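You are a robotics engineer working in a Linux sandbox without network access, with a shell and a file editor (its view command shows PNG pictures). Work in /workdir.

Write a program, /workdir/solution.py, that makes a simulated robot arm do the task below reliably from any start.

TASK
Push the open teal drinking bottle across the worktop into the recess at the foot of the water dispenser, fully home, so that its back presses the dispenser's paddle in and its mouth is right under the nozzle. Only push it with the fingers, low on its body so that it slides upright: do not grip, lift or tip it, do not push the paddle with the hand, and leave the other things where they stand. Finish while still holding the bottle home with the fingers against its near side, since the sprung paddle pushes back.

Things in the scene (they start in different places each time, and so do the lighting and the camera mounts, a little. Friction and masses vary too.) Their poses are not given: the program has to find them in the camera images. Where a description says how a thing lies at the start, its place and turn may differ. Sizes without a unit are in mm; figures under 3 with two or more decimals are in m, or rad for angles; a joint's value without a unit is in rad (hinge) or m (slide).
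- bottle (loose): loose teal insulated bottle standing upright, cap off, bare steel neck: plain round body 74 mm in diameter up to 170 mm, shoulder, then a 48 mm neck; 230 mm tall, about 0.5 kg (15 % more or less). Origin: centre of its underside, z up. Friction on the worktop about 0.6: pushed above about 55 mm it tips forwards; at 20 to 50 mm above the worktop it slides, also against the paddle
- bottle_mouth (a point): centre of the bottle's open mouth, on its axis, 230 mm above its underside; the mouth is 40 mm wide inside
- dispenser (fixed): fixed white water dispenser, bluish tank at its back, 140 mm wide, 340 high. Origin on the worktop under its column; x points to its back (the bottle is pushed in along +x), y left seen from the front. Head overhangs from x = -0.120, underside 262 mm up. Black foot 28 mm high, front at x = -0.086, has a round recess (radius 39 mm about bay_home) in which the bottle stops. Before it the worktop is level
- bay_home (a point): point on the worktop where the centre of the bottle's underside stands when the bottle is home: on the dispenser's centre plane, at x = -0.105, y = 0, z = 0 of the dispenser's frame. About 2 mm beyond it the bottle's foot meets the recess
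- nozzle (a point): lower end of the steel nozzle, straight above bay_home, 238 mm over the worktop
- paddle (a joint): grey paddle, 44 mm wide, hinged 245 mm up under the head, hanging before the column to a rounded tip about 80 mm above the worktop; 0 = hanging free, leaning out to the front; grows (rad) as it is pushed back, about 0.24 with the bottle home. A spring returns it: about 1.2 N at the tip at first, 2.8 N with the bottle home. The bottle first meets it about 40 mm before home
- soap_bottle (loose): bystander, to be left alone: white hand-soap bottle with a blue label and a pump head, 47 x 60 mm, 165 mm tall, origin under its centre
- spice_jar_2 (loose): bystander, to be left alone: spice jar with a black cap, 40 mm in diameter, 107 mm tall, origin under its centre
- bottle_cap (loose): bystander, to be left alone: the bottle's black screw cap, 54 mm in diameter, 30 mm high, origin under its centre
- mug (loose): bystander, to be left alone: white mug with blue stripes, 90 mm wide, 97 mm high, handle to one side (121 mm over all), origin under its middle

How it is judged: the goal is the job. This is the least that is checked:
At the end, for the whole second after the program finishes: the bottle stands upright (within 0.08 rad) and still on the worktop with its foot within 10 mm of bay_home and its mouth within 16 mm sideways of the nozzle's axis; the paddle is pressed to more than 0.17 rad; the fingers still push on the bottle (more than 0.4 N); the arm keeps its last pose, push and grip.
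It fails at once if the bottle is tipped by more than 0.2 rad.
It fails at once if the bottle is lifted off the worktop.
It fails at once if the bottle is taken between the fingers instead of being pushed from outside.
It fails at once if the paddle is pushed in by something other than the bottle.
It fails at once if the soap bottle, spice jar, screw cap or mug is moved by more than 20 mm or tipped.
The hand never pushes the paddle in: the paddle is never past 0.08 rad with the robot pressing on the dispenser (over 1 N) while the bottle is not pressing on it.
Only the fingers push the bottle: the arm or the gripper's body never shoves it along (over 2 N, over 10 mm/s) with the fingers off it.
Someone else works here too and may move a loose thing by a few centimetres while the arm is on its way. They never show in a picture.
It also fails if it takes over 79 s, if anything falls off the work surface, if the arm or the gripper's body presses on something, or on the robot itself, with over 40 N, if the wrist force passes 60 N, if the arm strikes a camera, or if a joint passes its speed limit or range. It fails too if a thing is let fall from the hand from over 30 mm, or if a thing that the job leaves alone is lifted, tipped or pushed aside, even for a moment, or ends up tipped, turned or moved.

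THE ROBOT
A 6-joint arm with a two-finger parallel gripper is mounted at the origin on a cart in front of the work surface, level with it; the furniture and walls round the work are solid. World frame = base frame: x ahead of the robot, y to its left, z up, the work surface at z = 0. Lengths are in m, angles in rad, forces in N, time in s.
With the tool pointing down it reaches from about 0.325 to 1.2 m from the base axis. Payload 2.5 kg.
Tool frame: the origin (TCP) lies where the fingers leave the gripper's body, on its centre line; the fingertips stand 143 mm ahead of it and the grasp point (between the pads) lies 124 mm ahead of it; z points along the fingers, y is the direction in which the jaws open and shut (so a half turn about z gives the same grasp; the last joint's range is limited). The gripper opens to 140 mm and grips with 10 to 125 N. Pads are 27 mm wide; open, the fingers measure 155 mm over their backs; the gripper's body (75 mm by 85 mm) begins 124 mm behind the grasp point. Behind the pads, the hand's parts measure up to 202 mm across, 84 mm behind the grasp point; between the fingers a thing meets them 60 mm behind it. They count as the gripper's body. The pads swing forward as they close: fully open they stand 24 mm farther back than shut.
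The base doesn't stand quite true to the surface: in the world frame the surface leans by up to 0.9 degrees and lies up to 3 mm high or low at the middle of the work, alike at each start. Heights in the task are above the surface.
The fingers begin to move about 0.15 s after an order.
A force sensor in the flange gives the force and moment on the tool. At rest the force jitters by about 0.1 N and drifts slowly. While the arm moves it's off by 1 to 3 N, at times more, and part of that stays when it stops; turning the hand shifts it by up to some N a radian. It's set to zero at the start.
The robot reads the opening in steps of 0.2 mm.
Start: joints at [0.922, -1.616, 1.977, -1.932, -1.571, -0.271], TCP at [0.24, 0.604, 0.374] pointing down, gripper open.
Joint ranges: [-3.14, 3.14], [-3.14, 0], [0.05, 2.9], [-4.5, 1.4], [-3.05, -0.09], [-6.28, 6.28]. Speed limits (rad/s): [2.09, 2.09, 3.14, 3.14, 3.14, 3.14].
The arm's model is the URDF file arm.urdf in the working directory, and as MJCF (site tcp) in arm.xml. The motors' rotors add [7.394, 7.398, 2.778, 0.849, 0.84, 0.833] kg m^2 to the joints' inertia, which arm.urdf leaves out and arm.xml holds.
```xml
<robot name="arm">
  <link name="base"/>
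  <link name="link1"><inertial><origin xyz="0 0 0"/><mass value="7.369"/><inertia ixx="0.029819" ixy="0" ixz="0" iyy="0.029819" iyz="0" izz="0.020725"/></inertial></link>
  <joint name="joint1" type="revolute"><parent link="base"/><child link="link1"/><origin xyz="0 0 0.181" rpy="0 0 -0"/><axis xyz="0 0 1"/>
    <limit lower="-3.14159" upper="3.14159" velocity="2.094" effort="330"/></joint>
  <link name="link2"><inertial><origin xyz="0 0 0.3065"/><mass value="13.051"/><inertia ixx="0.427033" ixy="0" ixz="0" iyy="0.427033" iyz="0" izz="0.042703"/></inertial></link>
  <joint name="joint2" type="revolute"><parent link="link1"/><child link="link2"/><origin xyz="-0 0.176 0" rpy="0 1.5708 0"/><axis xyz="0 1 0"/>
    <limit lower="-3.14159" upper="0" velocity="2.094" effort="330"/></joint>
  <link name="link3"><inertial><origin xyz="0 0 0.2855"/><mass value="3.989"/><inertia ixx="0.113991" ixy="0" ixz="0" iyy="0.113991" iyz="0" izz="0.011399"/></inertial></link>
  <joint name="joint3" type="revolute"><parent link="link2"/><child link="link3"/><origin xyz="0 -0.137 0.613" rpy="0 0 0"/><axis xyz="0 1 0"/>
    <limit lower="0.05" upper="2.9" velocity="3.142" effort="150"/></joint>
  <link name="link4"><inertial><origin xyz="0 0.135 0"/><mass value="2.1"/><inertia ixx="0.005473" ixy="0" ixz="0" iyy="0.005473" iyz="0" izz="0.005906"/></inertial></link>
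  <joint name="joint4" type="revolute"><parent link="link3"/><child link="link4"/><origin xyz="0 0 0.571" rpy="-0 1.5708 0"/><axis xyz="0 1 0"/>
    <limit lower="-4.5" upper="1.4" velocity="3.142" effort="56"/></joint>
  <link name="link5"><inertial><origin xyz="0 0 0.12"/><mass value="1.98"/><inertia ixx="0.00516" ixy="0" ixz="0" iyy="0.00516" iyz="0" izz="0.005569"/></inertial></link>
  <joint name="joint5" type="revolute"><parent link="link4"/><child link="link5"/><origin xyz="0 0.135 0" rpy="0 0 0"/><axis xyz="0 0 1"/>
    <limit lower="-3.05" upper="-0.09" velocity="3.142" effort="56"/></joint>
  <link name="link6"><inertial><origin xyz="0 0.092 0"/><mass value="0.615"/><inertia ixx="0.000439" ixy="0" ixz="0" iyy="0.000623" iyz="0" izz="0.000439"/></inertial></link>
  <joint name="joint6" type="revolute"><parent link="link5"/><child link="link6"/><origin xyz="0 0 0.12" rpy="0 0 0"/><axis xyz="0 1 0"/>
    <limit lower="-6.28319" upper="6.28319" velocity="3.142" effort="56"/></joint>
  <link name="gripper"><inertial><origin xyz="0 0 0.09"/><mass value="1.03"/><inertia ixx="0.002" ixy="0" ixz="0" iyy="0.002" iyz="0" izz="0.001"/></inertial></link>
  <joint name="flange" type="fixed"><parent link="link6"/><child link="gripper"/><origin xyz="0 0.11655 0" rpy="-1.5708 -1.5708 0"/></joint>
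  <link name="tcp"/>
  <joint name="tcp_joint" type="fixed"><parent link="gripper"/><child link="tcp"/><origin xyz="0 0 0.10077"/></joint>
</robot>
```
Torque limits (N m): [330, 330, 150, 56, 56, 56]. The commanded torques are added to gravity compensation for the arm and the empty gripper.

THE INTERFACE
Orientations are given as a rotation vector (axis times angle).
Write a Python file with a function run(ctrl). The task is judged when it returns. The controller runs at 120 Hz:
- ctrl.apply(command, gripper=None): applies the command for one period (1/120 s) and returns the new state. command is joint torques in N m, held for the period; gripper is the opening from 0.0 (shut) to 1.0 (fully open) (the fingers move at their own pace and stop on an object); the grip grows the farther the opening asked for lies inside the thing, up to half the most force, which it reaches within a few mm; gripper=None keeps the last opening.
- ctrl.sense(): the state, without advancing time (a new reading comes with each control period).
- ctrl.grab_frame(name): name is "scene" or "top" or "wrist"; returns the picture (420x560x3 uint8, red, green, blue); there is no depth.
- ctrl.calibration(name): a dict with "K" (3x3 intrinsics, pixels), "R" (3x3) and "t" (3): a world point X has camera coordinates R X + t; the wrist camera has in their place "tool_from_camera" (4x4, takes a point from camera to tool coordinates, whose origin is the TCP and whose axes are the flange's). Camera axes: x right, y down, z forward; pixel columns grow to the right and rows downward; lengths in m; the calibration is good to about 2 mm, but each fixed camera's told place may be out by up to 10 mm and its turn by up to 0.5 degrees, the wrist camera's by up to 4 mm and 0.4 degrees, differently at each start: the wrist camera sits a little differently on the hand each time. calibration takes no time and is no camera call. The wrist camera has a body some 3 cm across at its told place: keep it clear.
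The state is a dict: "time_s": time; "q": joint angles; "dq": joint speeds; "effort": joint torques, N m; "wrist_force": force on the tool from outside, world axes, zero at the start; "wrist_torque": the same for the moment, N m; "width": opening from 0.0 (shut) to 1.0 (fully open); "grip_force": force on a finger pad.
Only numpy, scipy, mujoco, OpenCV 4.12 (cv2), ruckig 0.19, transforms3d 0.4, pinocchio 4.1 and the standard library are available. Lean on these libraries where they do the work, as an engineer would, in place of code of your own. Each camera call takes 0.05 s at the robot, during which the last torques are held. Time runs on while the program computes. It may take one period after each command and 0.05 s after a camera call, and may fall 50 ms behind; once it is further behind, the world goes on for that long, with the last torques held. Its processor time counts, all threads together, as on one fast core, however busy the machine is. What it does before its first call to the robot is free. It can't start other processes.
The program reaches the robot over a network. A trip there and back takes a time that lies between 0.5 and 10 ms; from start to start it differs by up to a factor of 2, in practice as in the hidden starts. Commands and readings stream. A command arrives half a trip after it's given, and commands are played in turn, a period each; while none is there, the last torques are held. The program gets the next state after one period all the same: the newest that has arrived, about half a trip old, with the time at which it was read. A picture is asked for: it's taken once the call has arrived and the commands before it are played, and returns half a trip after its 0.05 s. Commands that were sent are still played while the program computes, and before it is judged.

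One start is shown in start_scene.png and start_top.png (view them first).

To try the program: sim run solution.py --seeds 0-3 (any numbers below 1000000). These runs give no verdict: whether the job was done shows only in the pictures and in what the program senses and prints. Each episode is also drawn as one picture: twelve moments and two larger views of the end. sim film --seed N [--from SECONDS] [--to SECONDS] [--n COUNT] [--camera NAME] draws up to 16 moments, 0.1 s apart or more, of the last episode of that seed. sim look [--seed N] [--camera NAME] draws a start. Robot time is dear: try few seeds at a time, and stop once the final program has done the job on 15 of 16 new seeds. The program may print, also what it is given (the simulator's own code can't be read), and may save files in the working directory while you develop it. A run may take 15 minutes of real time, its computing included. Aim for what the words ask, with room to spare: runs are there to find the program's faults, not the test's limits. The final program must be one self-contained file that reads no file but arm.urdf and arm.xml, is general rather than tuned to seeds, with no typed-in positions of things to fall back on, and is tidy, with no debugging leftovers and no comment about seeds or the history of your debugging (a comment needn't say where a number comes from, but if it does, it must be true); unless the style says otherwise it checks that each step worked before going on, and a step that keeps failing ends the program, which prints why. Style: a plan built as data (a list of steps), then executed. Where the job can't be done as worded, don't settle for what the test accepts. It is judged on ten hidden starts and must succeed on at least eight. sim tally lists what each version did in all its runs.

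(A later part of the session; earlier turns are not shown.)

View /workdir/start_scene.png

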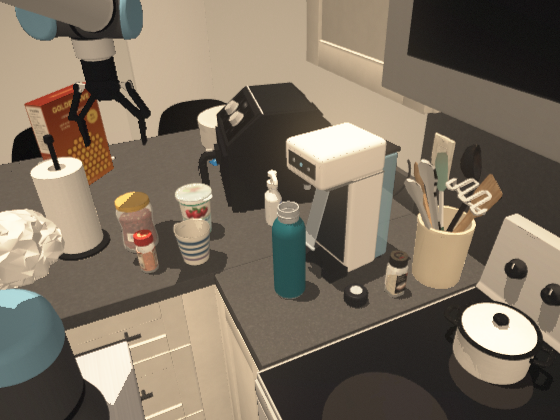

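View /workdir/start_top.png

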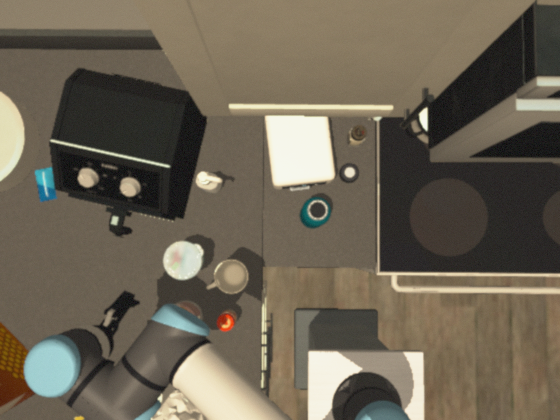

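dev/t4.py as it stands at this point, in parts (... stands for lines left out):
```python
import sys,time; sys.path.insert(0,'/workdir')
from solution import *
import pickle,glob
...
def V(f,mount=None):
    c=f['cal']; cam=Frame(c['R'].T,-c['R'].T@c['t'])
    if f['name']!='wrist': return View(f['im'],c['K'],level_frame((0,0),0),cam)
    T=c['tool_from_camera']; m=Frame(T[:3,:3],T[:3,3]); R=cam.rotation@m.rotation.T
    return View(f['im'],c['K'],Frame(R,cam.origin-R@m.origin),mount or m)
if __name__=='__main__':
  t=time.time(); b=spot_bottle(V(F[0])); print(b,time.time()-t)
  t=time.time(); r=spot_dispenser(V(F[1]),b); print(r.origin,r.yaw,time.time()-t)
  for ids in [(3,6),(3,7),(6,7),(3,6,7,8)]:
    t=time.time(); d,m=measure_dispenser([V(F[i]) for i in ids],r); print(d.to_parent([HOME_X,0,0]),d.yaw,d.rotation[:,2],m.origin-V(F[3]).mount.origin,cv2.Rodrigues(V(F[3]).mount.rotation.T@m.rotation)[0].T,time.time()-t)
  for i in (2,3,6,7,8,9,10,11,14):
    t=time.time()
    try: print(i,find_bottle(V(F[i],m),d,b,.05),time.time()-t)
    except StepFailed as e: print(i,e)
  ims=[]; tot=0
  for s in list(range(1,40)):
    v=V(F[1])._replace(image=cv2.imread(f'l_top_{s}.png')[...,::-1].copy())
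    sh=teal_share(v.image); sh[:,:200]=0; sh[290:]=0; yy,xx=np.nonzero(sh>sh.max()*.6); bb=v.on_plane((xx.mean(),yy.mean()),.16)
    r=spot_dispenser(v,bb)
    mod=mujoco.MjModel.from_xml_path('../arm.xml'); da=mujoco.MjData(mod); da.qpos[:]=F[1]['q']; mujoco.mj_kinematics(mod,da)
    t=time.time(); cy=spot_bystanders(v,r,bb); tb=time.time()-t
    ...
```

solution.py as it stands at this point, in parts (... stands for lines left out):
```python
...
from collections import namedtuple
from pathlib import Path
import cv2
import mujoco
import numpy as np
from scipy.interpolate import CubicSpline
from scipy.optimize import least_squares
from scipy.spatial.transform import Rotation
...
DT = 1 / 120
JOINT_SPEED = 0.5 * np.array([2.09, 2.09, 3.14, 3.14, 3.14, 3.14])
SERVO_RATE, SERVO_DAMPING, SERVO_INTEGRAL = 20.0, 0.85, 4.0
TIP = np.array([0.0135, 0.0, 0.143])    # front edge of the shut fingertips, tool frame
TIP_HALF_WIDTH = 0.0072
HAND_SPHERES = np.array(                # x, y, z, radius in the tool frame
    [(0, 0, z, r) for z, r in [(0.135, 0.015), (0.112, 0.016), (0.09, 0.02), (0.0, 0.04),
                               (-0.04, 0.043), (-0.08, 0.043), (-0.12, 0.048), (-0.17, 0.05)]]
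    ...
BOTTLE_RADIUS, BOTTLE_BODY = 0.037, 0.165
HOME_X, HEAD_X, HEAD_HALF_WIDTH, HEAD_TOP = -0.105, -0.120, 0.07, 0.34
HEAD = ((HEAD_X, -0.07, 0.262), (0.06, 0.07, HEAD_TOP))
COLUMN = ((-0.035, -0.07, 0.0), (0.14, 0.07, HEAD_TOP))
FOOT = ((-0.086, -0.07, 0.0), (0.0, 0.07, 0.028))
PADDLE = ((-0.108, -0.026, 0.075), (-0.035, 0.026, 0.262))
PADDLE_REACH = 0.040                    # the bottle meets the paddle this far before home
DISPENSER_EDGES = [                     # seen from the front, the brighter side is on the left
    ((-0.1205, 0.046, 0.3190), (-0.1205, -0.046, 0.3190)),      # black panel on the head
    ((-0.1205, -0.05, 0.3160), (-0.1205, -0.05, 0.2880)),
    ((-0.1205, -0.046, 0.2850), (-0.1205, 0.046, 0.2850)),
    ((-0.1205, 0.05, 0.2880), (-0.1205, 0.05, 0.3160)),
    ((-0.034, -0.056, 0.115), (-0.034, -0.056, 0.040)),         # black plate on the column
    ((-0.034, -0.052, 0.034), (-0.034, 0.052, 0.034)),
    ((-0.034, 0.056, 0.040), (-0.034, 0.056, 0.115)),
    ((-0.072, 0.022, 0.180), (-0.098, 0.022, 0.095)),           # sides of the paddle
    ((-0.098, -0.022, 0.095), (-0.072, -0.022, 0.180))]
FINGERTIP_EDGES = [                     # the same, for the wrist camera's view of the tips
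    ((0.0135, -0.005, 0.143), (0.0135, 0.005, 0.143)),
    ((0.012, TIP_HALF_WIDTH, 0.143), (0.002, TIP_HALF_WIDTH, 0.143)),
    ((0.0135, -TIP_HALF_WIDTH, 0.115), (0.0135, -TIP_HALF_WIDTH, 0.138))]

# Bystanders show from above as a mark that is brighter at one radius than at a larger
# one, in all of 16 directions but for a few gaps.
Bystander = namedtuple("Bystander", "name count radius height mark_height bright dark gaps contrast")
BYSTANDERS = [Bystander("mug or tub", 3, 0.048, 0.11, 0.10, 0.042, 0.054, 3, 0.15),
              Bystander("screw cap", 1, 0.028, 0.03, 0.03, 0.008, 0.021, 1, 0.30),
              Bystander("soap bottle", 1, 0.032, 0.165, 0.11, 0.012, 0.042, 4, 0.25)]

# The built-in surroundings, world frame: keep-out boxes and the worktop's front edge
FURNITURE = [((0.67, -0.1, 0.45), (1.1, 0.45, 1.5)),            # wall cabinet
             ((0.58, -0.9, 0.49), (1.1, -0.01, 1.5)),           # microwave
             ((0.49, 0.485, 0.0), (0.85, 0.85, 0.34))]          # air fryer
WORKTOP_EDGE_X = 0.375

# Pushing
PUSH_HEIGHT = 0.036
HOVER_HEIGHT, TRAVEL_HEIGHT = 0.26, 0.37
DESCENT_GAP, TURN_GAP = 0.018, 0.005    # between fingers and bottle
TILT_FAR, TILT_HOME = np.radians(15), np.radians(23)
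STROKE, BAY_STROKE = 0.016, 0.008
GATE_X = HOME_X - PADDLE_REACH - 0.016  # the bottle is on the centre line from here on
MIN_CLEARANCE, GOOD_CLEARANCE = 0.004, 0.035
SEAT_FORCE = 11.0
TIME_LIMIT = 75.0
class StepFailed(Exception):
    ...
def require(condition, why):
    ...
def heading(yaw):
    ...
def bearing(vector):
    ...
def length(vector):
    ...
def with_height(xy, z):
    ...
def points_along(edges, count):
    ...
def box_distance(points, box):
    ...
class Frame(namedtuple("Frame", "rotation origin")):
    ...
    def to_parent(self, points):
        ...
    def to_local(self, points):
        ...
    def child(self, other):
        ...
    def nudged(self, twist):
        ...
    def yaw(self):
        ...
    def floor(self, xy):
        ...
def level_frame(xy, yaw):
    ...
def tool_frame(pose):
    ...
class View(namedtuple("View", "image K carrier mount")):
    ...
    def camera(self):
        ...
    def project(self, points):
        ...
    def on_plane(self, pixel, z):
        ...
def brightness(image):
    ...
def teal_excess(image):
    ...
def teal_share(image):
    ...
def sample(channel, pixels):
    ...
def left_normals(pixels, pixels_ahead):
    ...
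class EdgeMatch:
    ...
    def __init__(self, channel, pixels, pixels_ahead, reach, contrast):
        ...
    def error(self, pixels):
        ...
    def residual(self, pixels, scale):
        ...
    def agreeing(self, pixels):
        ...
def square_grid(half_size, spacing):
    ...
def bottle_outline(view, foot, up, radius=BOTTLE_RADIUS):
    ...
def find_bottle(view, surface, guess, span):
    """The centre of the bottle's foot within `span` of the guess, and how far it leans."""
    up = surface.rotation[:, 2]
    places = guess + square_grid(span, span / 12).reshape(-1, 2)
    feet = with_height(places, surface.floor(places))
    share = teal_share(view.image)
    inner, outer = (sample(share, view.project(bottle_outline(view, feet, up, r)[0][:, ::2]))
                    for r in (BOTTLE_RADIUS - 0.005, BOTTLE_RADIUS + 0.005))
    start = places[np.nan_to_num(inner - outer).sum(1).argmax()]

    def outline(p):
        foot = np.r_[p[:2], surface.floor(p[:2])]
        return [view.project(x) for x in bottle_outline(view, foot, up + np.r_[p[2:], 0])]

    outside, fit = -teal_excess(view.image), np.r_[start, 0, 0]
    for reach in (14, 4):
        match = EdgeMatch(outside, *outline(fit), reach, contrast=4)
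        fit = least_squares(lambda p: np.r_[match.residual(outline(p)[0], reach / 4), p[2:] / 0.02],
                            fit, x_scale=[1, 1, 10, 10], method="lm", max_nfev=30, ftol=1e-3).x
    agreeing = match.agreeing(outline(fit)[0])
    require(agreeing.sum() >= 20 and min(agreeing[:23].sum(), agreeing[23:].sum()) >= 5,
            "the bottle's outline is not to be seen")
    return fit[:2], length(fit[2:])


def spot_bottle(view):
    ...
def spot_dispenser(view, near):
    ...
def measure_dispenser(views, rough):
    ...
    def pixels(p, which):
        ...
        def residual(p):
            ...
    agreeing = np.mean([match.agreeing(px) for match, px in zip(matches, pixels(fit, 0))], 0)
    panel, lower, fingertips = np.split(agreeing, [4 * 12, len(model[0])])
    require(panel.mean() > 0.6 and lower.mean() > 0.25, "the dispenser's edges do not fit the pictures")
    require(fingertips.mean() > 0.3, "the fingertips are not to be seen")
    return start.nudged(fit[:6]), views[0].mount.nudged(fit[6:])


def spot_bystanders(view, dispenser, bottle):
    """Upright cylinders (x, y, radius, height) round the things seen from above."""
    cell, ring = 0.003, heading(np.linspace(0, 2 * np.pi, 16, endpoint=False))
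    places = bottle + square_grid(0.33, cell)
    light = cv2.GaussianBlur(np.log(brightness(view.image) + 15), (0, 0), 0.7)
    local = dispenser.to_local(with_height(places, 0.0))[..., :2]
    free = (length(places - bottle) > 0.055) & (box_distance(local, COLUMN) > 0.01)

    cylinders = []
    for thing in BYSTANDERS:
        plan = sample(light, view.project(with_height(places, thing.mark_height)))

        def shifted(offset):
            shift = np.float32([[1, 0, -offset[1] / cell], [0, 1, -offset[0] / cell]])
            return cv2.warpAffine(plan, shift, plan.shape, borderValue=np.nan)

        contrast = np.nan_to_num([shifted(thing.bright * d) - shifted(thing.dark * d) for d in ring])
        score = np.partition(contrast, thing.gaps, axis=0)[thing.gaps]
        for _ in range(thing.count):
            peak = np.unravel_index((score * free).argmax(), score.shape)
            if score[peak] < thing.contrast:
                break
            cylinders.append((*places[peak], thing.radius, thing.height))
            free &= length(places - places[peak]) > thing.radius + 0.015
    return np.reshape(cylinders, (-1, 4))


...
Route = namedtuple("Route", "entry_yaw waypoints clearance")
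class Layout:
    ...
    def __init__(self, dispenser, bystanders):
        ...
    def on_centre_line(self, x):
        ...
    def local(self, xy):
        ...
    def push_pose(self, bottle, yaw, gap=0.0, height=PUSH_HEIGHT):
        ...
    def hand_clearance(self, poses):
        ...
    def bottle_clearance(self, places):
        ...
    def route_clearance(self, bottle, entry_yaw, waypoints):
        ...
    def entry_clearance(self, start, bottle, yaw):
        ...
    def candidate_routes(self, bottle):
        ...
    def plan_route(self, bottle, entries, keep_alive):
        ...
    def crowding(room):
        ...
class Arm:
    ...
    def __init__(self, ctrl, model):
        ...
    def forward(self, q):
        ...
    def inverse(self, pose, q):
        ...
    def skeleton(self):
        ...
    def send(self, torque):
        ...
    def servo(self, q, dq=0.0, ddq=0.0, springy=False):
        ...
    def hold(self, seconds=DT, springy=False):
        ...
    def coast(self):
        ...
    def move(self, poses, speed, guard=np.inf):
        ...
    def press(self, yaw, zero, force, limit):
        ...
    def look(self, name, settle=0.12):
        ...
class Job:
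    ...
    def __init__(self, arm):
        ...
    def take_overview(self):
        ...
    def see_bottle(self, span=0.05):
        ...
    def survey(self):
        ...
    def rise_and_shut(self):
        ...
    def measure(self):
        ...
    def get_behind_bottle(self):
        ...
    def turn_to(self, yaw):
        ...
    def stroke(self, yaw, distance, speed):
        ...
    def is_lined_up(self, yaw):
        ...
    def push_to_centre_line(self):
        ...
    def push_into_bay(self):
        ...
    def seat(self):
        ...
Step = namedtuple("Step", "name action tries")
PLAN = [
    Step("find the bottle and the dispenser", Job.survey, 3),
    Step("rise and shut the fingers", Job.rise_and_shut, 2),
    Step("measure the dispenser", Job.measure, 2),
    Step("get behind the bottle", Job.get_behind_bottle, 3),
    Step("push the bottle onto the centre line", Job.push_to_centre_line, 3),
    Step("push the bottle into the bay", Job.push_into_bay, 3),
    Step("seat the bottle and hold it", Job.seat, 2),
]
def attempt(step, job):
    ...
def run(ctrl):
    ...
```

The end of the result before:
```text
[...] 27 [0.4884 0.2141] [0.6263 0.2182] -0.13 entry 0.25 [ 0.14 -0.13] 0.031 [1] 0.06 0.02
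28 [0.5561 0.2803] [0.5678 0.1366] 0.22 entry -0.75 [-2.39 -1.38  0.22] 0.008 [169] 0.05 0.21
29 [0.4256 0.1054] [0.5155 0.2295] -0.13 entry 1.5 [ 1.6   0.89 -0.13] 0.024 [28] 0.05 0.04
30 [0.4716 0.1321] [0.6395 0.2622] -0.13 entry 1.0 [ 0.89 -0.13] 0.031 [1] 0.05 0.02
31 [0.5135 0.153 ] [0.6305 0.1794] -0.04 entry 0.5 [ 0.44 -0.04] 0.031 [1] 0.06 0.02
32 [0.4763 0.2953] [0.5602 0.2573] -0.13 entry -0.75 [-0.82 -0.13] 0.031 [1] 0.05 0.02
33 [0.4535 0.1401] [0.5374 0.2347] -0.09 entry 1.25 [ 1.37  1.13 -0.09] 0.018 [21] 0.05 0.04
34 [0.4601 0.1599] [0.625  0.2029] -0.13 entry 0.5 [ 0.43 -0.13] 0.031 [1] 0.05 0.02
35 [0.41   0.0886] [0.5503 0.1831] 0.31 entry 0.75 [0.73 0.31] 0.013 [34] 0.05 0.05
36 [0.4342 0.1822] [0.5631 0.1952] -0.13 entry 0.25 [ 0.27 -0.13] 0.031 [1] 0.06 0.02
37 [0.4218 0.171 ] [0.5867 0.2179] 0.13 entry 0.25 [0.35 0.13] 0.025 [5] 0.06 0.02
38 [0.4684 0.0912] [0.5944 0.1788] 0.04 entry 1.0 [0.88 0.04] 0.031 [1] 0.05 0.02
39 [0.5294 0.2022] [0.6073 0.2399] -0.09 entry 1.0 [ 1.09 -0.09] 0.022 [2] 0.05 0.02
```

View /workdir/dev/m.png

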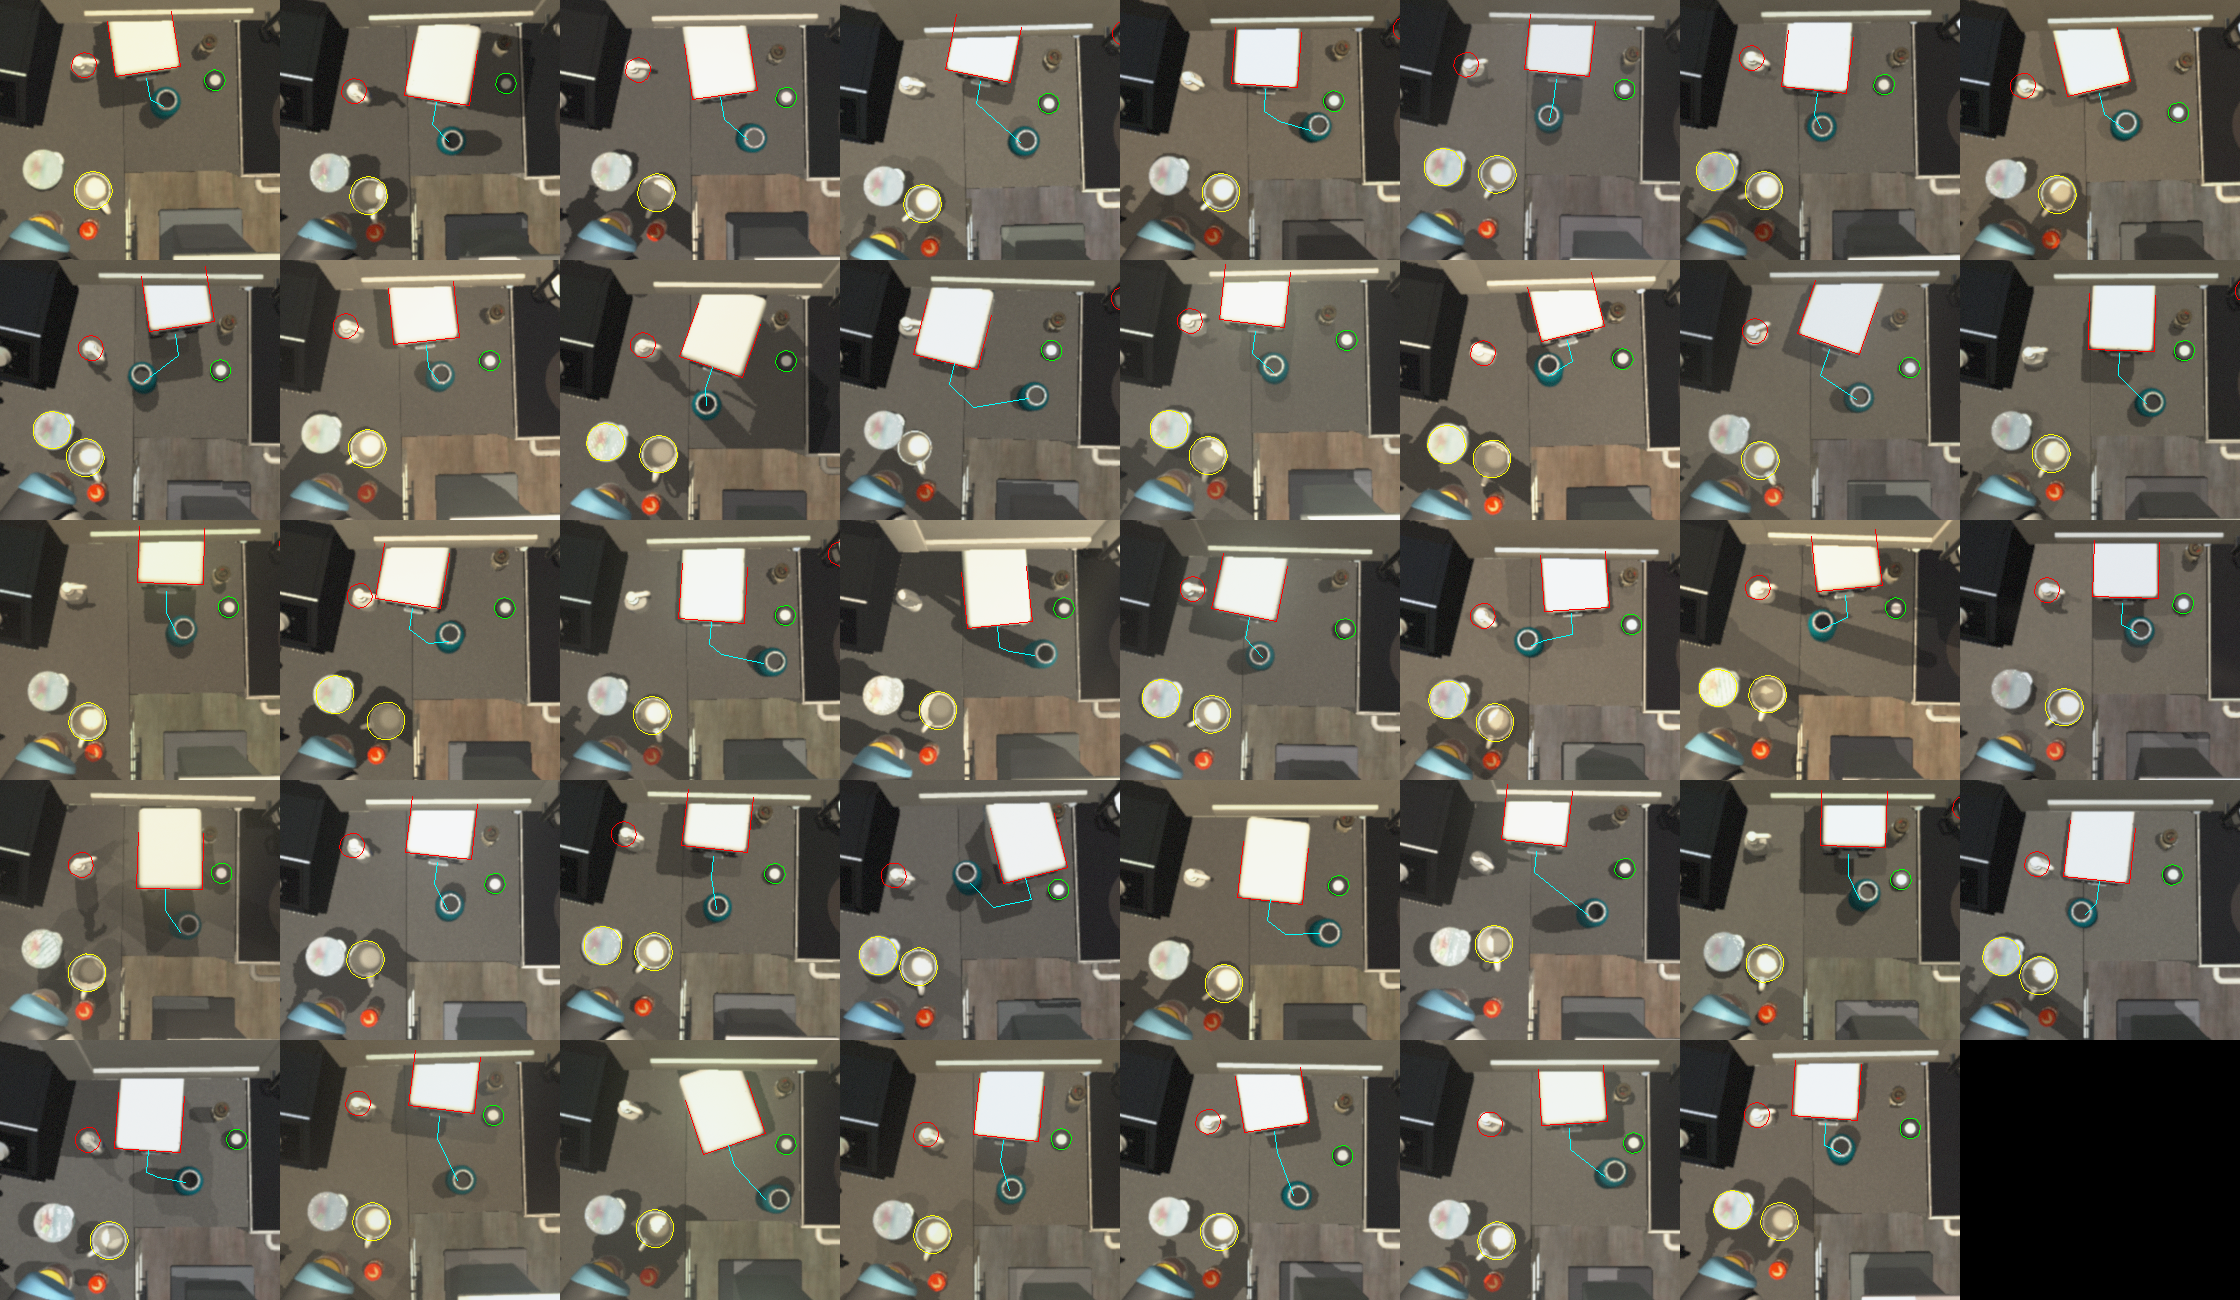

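```bash
cd /workdir; python - <<'E'
s=open('solution.py').read()
s=s.replace("def spot_bystanders(view, dispenser, bottle):","def spot_bystanders(view, dispenser, bottle, robot):")
s=s.replace("    places = bottle + square_grid(0.33, cell)\n","    places = (bottle + dispenser.origin[:2]) / 2 + square_grid(0.42, cell)\n")
s=s.replace('''    free = (length(places - bottle) > 0.055) & (box_distance(local, COLUMN) > 0.01)
''','''    free = ((length(places - bottle) > 0.055) & (box_distance(local, COLUMN) > 0.01)
            & (np.min([box_distance(places, box) for box in WORKTOP], 0) < 0))
    in_sight = np.ones(light.shape, np.float32)
    cv2.polylines(in_sight, [view.project(robot).astype(np.int32)], False, 0, thickness=66)
''')
s=s.replace('''        plan = sample(light, view.project(with_height(places, thing.mark_height)))
''','''        pixels = view.project(with_height(places, thing.mark_height))
        plan = sample(light, pixels)
''')
s=s.replace("score = np.partition(contrast, thing.gaps, axis=0)[thing.gaps]","score = np.partition(contrast, thing.gaps, axis=0)[thing.gaps] * (sample(in_sight, pixels) > 0)")
s=s.replace('''0.012, 0.042, 4, 0.25)]''','''0.016, 0.040, 4, 0.25),
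              Bystander("spice jar", 1, 0.024, 0.11, 0.105, 0.027, 0.018, 4, 0.03)]''')
s=s.replace("than at a larger\n# one, in","than at another,\n# in")
s=s.replace("keep-out boxes and the worktop's front edge","keep-out boxes, and the L-shaped worktop")
s=s.replace("WORKTOP_EDGE_X = 0.375\n","WORKTOP_EDGE_X = 0.375\nWORKTOP = [((WORKTOP_EDGE_X, 0.0), (0.76, 0.48)), ((0.2, 0.3), (0.48, 0.6))]\n")
s=s.replace('''    require(agreeing.sum() >= 20 and min(agreeing[:23].sum(), agreeing[23:].sum()) >= 5,
            "the bottle's outline is not to be seen")''','''    right, foot, left = (part.sum() for part in np.split(agreeing, [16, 30]))
    require(min(right, left) >= 6 and foot >= 3, "the bottle's outline is not to be seen")''')
open('solution.py','w').write(s)
s=open('dev/t4.py').read()
s=s.replace("cy=spot_bystanders(v,r,bb)","cy=spot_bystanders(v,r,bb,np.vstack([da.xpos[1:],da.site_xpos[0]-[0,0,.14]]))")
open('dev/t4.py','w').write(s)
E
cat > dev/mk.sh <<'E'
#!/bin/bash
# builds a logging copy of the solution
cd /workdir; cp solution.py logged.py; cat >> logged.py <<'P'

import pickle, time as _t
_LOG=dict(views=[],ticks=[],fits=[],steps=[]); _J=[]
_look=Arm.look
def _l(self,name,settle=0.12):
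    v=_look(self,name,settle); _LOG['views'].append((self.state['time_s'],name,v.image,v.K,tuple(v.carrier),tuple(v.mount),self.pose.copy())); return v
Arm.look=_l
_send=Arm.send
def _s(self,t):
    _send(self,t); s=self.state; _LOG['ticks'].append(np.r_[s['time_s'],self.q,s['q'],s['dq'],s['wrist_force'],s['grip_force'],s['width']])
Arm.send=_s
_fb=find_bottle
def find_bottle(v,surf,g,span):
    r=_fb(v,surf,g,span); _LOG['fits'].append(np.r_[_J[0].arm.state['time_s'],r[0],r[1],g,_J[0].arm.pose,_J[0].arm.force]); return r
_at=attempt
def attempt(step,job):
    _J[:]=[job]; r=_at(step,job); _LOG['steps'].append((step.name,job.arm.state['time_s'],r))
    if job.route: _LOG['route']=tuple(job.route); print('route',np.round(job.bottle,3),job.route.entry_yaw,np.round(job.route.waypoints,3).tolist(),round(job.route.clearance,3),'home',job.layout.home.round(3),round(job.layout.dispenser.yaw,2))
    return r
_run=run
def run(ctrl):
    try: _run(ctrl)
    finally:
        j=_J[0]
        if j.layout: _LOG.update(disp=tuple(j.layout.dispenser),by=j.layout.bystanders,free=j.free_force)
        if j.rough_dispenser: _LOG['rough']=tuple(j.rough_dispenser)
        print([round(s[1],1) for s in _LOG['steps']])
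        n=f'/workdir/dev/r_{_t.time():.2f}.pkl'; print(n); pickle.dump(_LOG,open(n,'wb'))
P
E
chmod +x dev/mk.sh; dev/mk.sh; (cd dev; python t4.py | awk '{print}' | grep -v "0.031 \[" ); sim run logged.py --seeds 1-1
```

View /workdir/dev/m.png

```text
[0.5691 0.1856] 0.03461170196533203
[0.724  0.2493 0.    ] 0.1308996938995747 0.08611083030700684
[0.6273 0.2243 0.0016] 0.11998987118494749 [-0.0019  0.0042  1.    ] [0.0022 0.002  0.0005] [[-0.0006  0.001   0.0015]] 0.04606914520263672
[0.6275 0.2247 0.0021] 0.12065724778734839 [-0.0026  0.0024  1.    ] [0.0026 0.0022 0.0005] [[0.     0.0008 0.0014]] 0.04186105728149414
[0.6267 0.2241 0.0023] 0.12062145431228329 [-0.0011  0.0037  1.    ] [0.0027 0.0022 0.0001] [[-0.001   0.0012  0.0022]] 0.04177522659301758
[0.627  0.2242 0.0024] 0.12001925363159051 [-0.0015  0.0034  1.    ] [0.003  0.0023 0.0001] [[-0.0012  0.0011  0.0022]] 0.07423782348632812
2 (array([0.563, 0.178]), np.float64(0.00662414555090552)) 0.023756742477416992
3 the bottle's outline is not to be seen
6 (array([0.5634, 0.1769]), np.float64(0.00389555460608248)) 0.022660255432128906
7 (array([0.5627, 0.1795]), np.float64(0.003245409324169492)) 0.02296900749206543
8 (array([0.5639, 0.1784]), np.float64(0.00107727194930285)) 0.023215770721435547
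9 (array([0.5628, 0.1788]), np.float64(0.002409804038277484)) 0.023481130599975586
10 (array([0.5636, 0.1788]), np.float64(0.010187109329742846)) 0.025638580322265625
11 (array([0.563 , 0.1788]), np.float64(0.005510141010091139)) 0.0277712345123291
14 (array([0.5635, 0.1788]), np.float64(0.008131358542499327)) 0.026569843292236328
5 [0.4832 0.1274] [0.5911 0.24  ] -0.09 entry 1.25 [ 1.25  0.98 -0.09] 0.03 [5] 0.12 0.03
9 [0.5098 0.2453] [0.6296 0.1633] 0.13 entry -1.0 [-1.07  0.13] 0.023 [10] 0.12 0.03
12 [0.4643 0.1331] [0.5568 0.3212] -0.26 entry 1.5 [ 1.72  0.8  -0.26] 0.026 [77] 0.13 0.1
15 [0.4616 0.1622] [0.5927 0.2291] -0.35 entry 1.25 [ 1.37 -0.35] 0.022 [53] 0.12 0.08
18 [0.5096 0.1838] [0.5964 0.2742] -0.17 entry 1.25 [ 1.65  0.95 -0.17] 0.018 [35] 0.13 0.06
19 [0.4495 0.0929] [0.5575 0.2266] -0.09 entry 1.25 [ 1.34  0.84 -0.09] 0.029 [9] 0.13 0.03
20 [0.4704 0.1169] [0.5483 0.2112] 0.09 entry 1.5 [1.4  1.15 0.09] 0.026 [5] 0.13 0.02
22 [0.5    0.2779] [0.581  0.1735] 0.04 entry -1.0 [-1.21 -1.4   0.04] 0.012 [55] 0.13 0.08
24 [0.53  0.161] [0.608  0.1964] -0.04 entry 1.0 [ 1.04 -0.04] 0.028 [1] 0.13 0.02
28 [0.5561 0.2803] [0.5678 0.1366] 0.22 entry -0.75 [-2.39 -1.38  0.22] 0.008 [169] 0.12 0.22
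29 [0.4256 0.1054] [0.5155 0.2295] -0.13 entry 1.5 [ 1.6   0.89 -0.13] 0.024 [28] 0.12 0.04
31 [0.5135 0.153 ] [0.6305 0.1794] -0.04 entry 0.5 [ 0.57 -0.04] 0.03 [2] 0.12 0.02
33 [0.4535 0.1401] [0.5374 0.2347] -0.09 entry 1.25 [ 1.37  1.13 -0.09] 0.018 [21] 0.13 0.04
35 [0.41   0.0886] [0.5503 0.1831] 0.31 entry 0.75 [0.73 0.31] 0.013 [34] 0.11 0.05
37 [0.4218 0.171 ] [0.5867 0.2179] 0.13 entry 0.25 [0.35 0.13] 0.025 [5] 0.13 0.02
39 [0.5294 0.2022] [0.6073 0.2399] -0.09 entry 1.0 [ 1.09 -0.09] 0.022 [2] 0.13 0.02
seed 1: ran (29.17 s, 0.32 s of it while the program computed)
  peaks (forces smoothed over 0.04 s; joint_speed as a share of its limit): {'wrist_N': 14.12, 'joint_speed': 0.48}
  printed:
    route [0.562 0.18 ] 1.0 [[0.572, 0.218]] 0.019 home [0.627 0.224] 0.12
    Bottle seated +4.0 mm along and -1.1 mm across from home, leaning 0.008 rad, held with 10.8 N
    [0.4, 1.9, 6.3, 13.2, 17.1, 25.4, 27.9]
    /workdir/dev/r_1799227538.94.pkl
seed 1 drawn, picture: /workdir/pics/film_4_1.png
1 run
```

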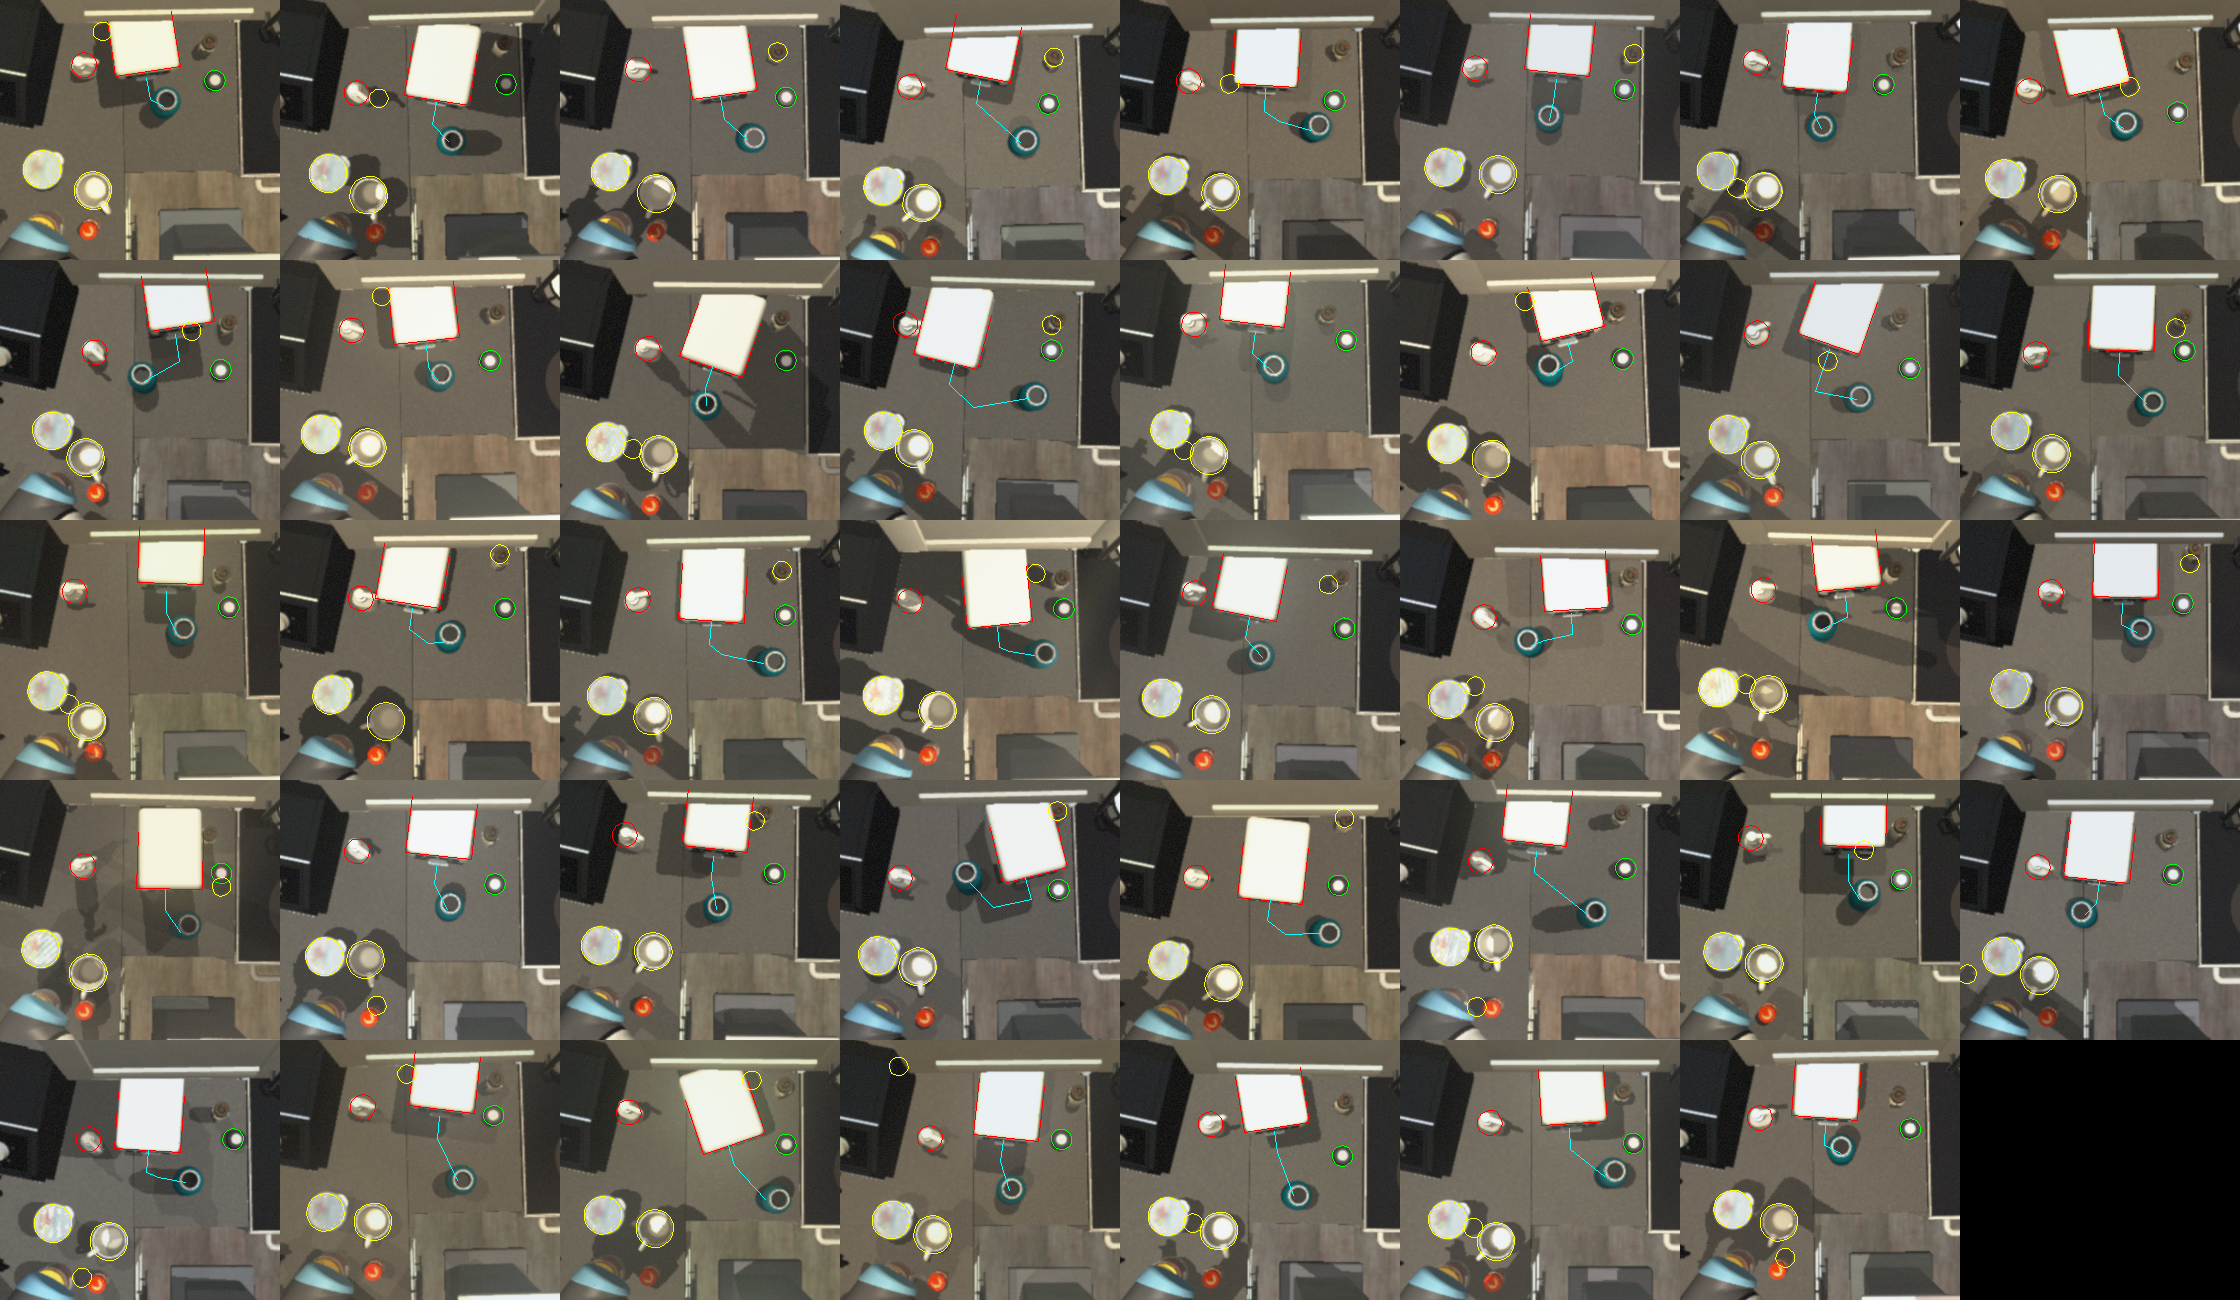

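View /workdir/pics/film_4_1.png

```bash
cd /workdir/dev; cat > an.py <<'E'
import sys; sys.path.insert(0,'/workdir')
from solution import *
import pickle,glob
np.set_printoptions(precision=1,suppress=True,linewidth=200)
def load(i): return pickle.load(open(sorted(glob.glob('/workdir/dev/r_*'))[i],'rb'))
def views(G): return [View(v[2],v[3],Frame(*v[4]),Frame(*v[5])) for v in G['views']]
if __name__=='__main__':
  G=load(int(sys.argv[1])); D=Frame(*G['disp']); lay=Layout(D,G['by']); T=np.array(G['ticks'])
  print(D.origin*1e3,D.rotation[:,2]*1e3,G['free'])
  tp=0
  for f in G['fits']:
    b=f[1:3]; p=f[6:11]; o=b-p[:2]; k=(T[:,0]>tp)&(T[:,0]<=f[0]); tp=f[0]
    print(f'{f[0]:5.1f}',(lay.local(b)-(HOME_X,0))*1e3,'miss',(b-f[4:6])*1e3,f'lean {f[3]:.3f} gap {1e3*(o@heading(p[3])-.037):.1f} side {1e3*o@heading(p[3]+np.pi/2):.1f} yaw {p[3]:.2f} z {p[2]*1e3:.0f}',f[11:14],'grip',T[k,22].max().round(2) if k.any() else '')
  V=views(G); W=[v for v,g in zip(V,G['views']) if g[1]=='wrist']; W=W[:3]+[W[int(i)] for i in np.linspace(6,len(W)-1,6)]
  cv2.imwrite('m.png',np.vstack([np.hstack([v.image[...,::-1] for v in W[i:i+3]]) for i in (0,3,6)]))
E
python an.py -1
```

View /workdir/dev/m.png

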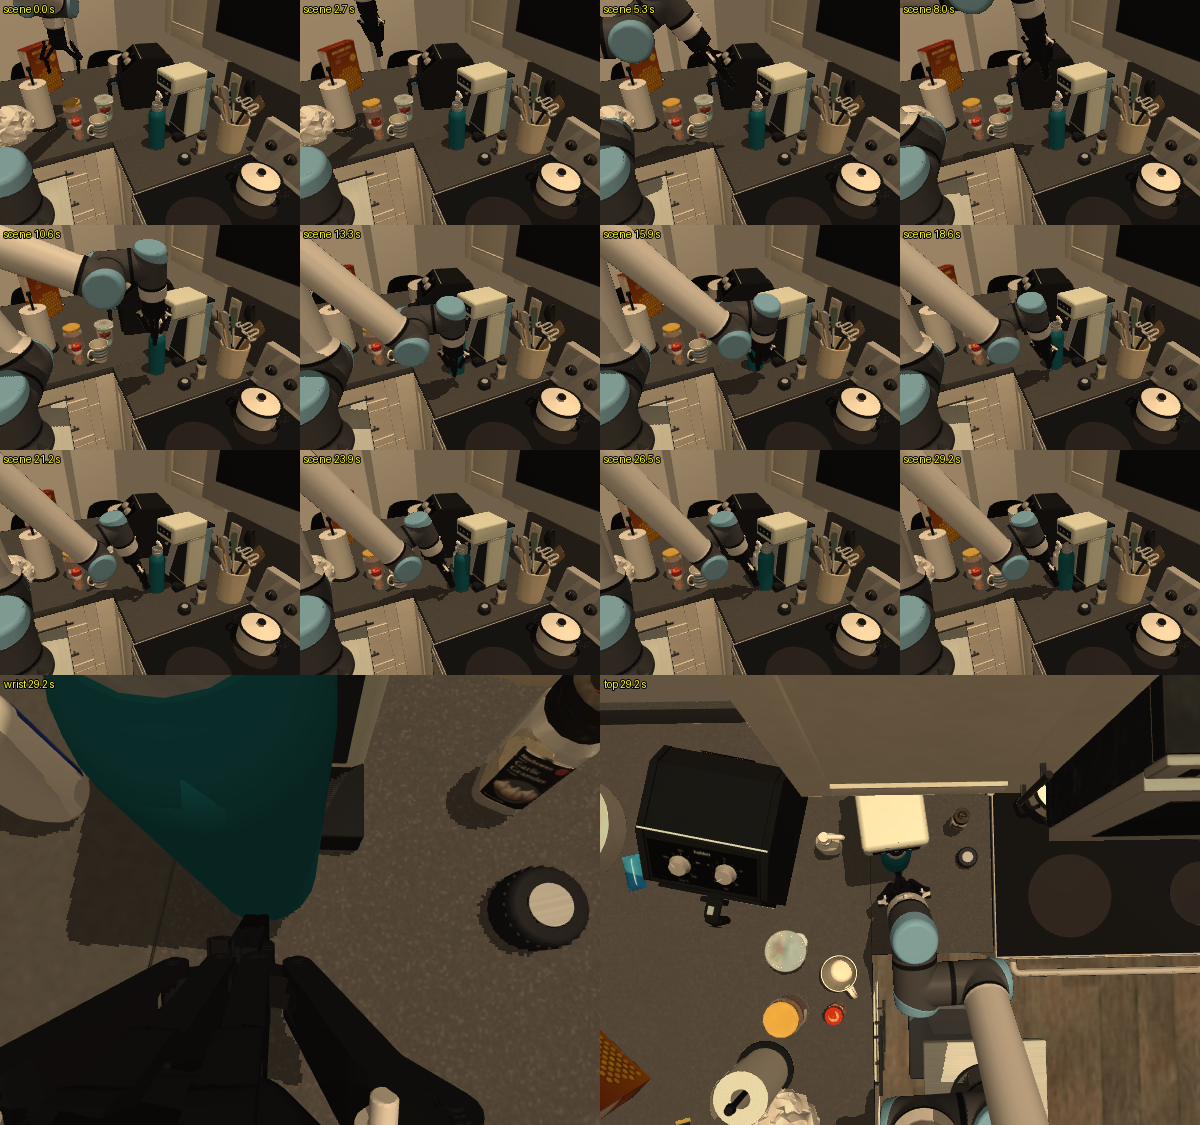

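```text
[731.4 236.9   2.1] [  -1.6    3.4 1000. ] [-9.3 -1.3 -1.5]
  0.2 [-62.4 -31.4] miss [3.8 7.1] lean 0.005 gap -317.5 side -460.6 yaw 1.19 z 230 [0.1 0.1 0. ] grip 0.0
  7.1 [-69.6 -37.4] miss [-6.4 -6.8] lean 0.006 gap 28.6 side -6.8 yaw 0.00 z 372 [-9.6 -0.3 -1.8] grip 0.0
 10.1 [-70.5 -36.8] miss [-1.   0.4] lean 0.003 gap 17.9 side 1.0 yaw 1.00 z 262 [-2.3 -1.9 -1.1] grip 0.0
 11.1 [-70.4 -36.8] miss [0.1 0.1] lean 0.004 gap 18.1 side -0.1 yaw 1.00 z 182 [-1.8 -1.7 -1. ] grip 0.0
 12.2 [-70.2 -36.6] miss [0.1 0.1] lean 0.005 gap 18.2 side -0.0 yaw 1.00 z 102 [-1.7 -2.1 -1. ] grip 0.0
 13.1 [-70.2 -36.6] miss [0.1 0.1] lean 0.006 gap 18.1 side -0.0 yaw 1.00 z 38 [-1.8 -2.  -0.9] grip 0.0
 14.2 [-70.4 -36.7] miss [-0.3 -0.1] lean 0.002 gap 4.8 side 0.2 yaw 1.32 z 38 [ 0.2 -0.5 -1.2] grip 0.0
 15.3 [-65.3 -23.5] miss [0.3 1. ] lean 0.004 gap 1.0 side -0.0 yaw 1.32 z 38 [-0.2 -2.6 -1.3] grip 1.65
 16.2 [-60.5 -10.8] miss [0.  0.9] lean 0.005 gap 0.9 side 0.2 yaw 1.31 z 38 [-0.5 -2.7 -1.2] grip 0.84
 17.1 [-56.   1.] miss [0.1 0.9] lean 0.005 gap 0.9 side 0.1 yaw 1.31 z 38 [-0.3 -2.8 -1.1] grip 0.88
 19.9 [-54.7   0.2] miss [ 1.3 -0.6] lean 0.007 gap 6.2 side -0.7 yaw 0.12 z 38 [-9.  -1.5 -1.7] grip 0.72
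 21.1 [-45.8   0.1] miss [0.9 0.1] lean 0.008 gap 0.9 side -0.0 yaw 0.11 z 38 [-11.3  -1.3  -0.9] grip 1.51
 22.0 [-36.9  -0.1] miss [ 0.9 -0.1] lean 0.007 gap 0.9 side -0.2 yaw 0.12 z 38 [-11.9  -1.1  -0.7] grip 1.23
 22.9 [-28.   -0.4] miss [ 1.  -0.2] lean 0.008 gap 0.9 side -0.3 yaw 0.12 z 38 [-13.1  -1.1  -0.2] grip 1.89
 23.7 [-19.   -0.7] miss [ 1.  -0.3] lean 0.007 gap 1.0 side -0.4 yaw 0.14 z 38 [-13.4  -1.3  -0.2] grip 2.04
 24.6 [-10.1  -0.9] miss [ 1.  -0.3] lean 0.008 gap 0.9 side -0.5 yaw 0.15 z 38 [-13.9  -1.3   0.4] grip 2.31
 25.4 [-4.1 -1.2] miss [ 0.9 -0.4] lean 0.008 gap 0.9 side -0.5 yaw 0.16 z 38 [-13.9  -1.5   1. ] grip 2.54
 27.5 [ 4.  -1.1] miss [8. 1.] lean 0.008 gap 0.1 side -0.4 yaw 0.16 z 38 [-20.   -2.8   6.5] grip 5.69
```

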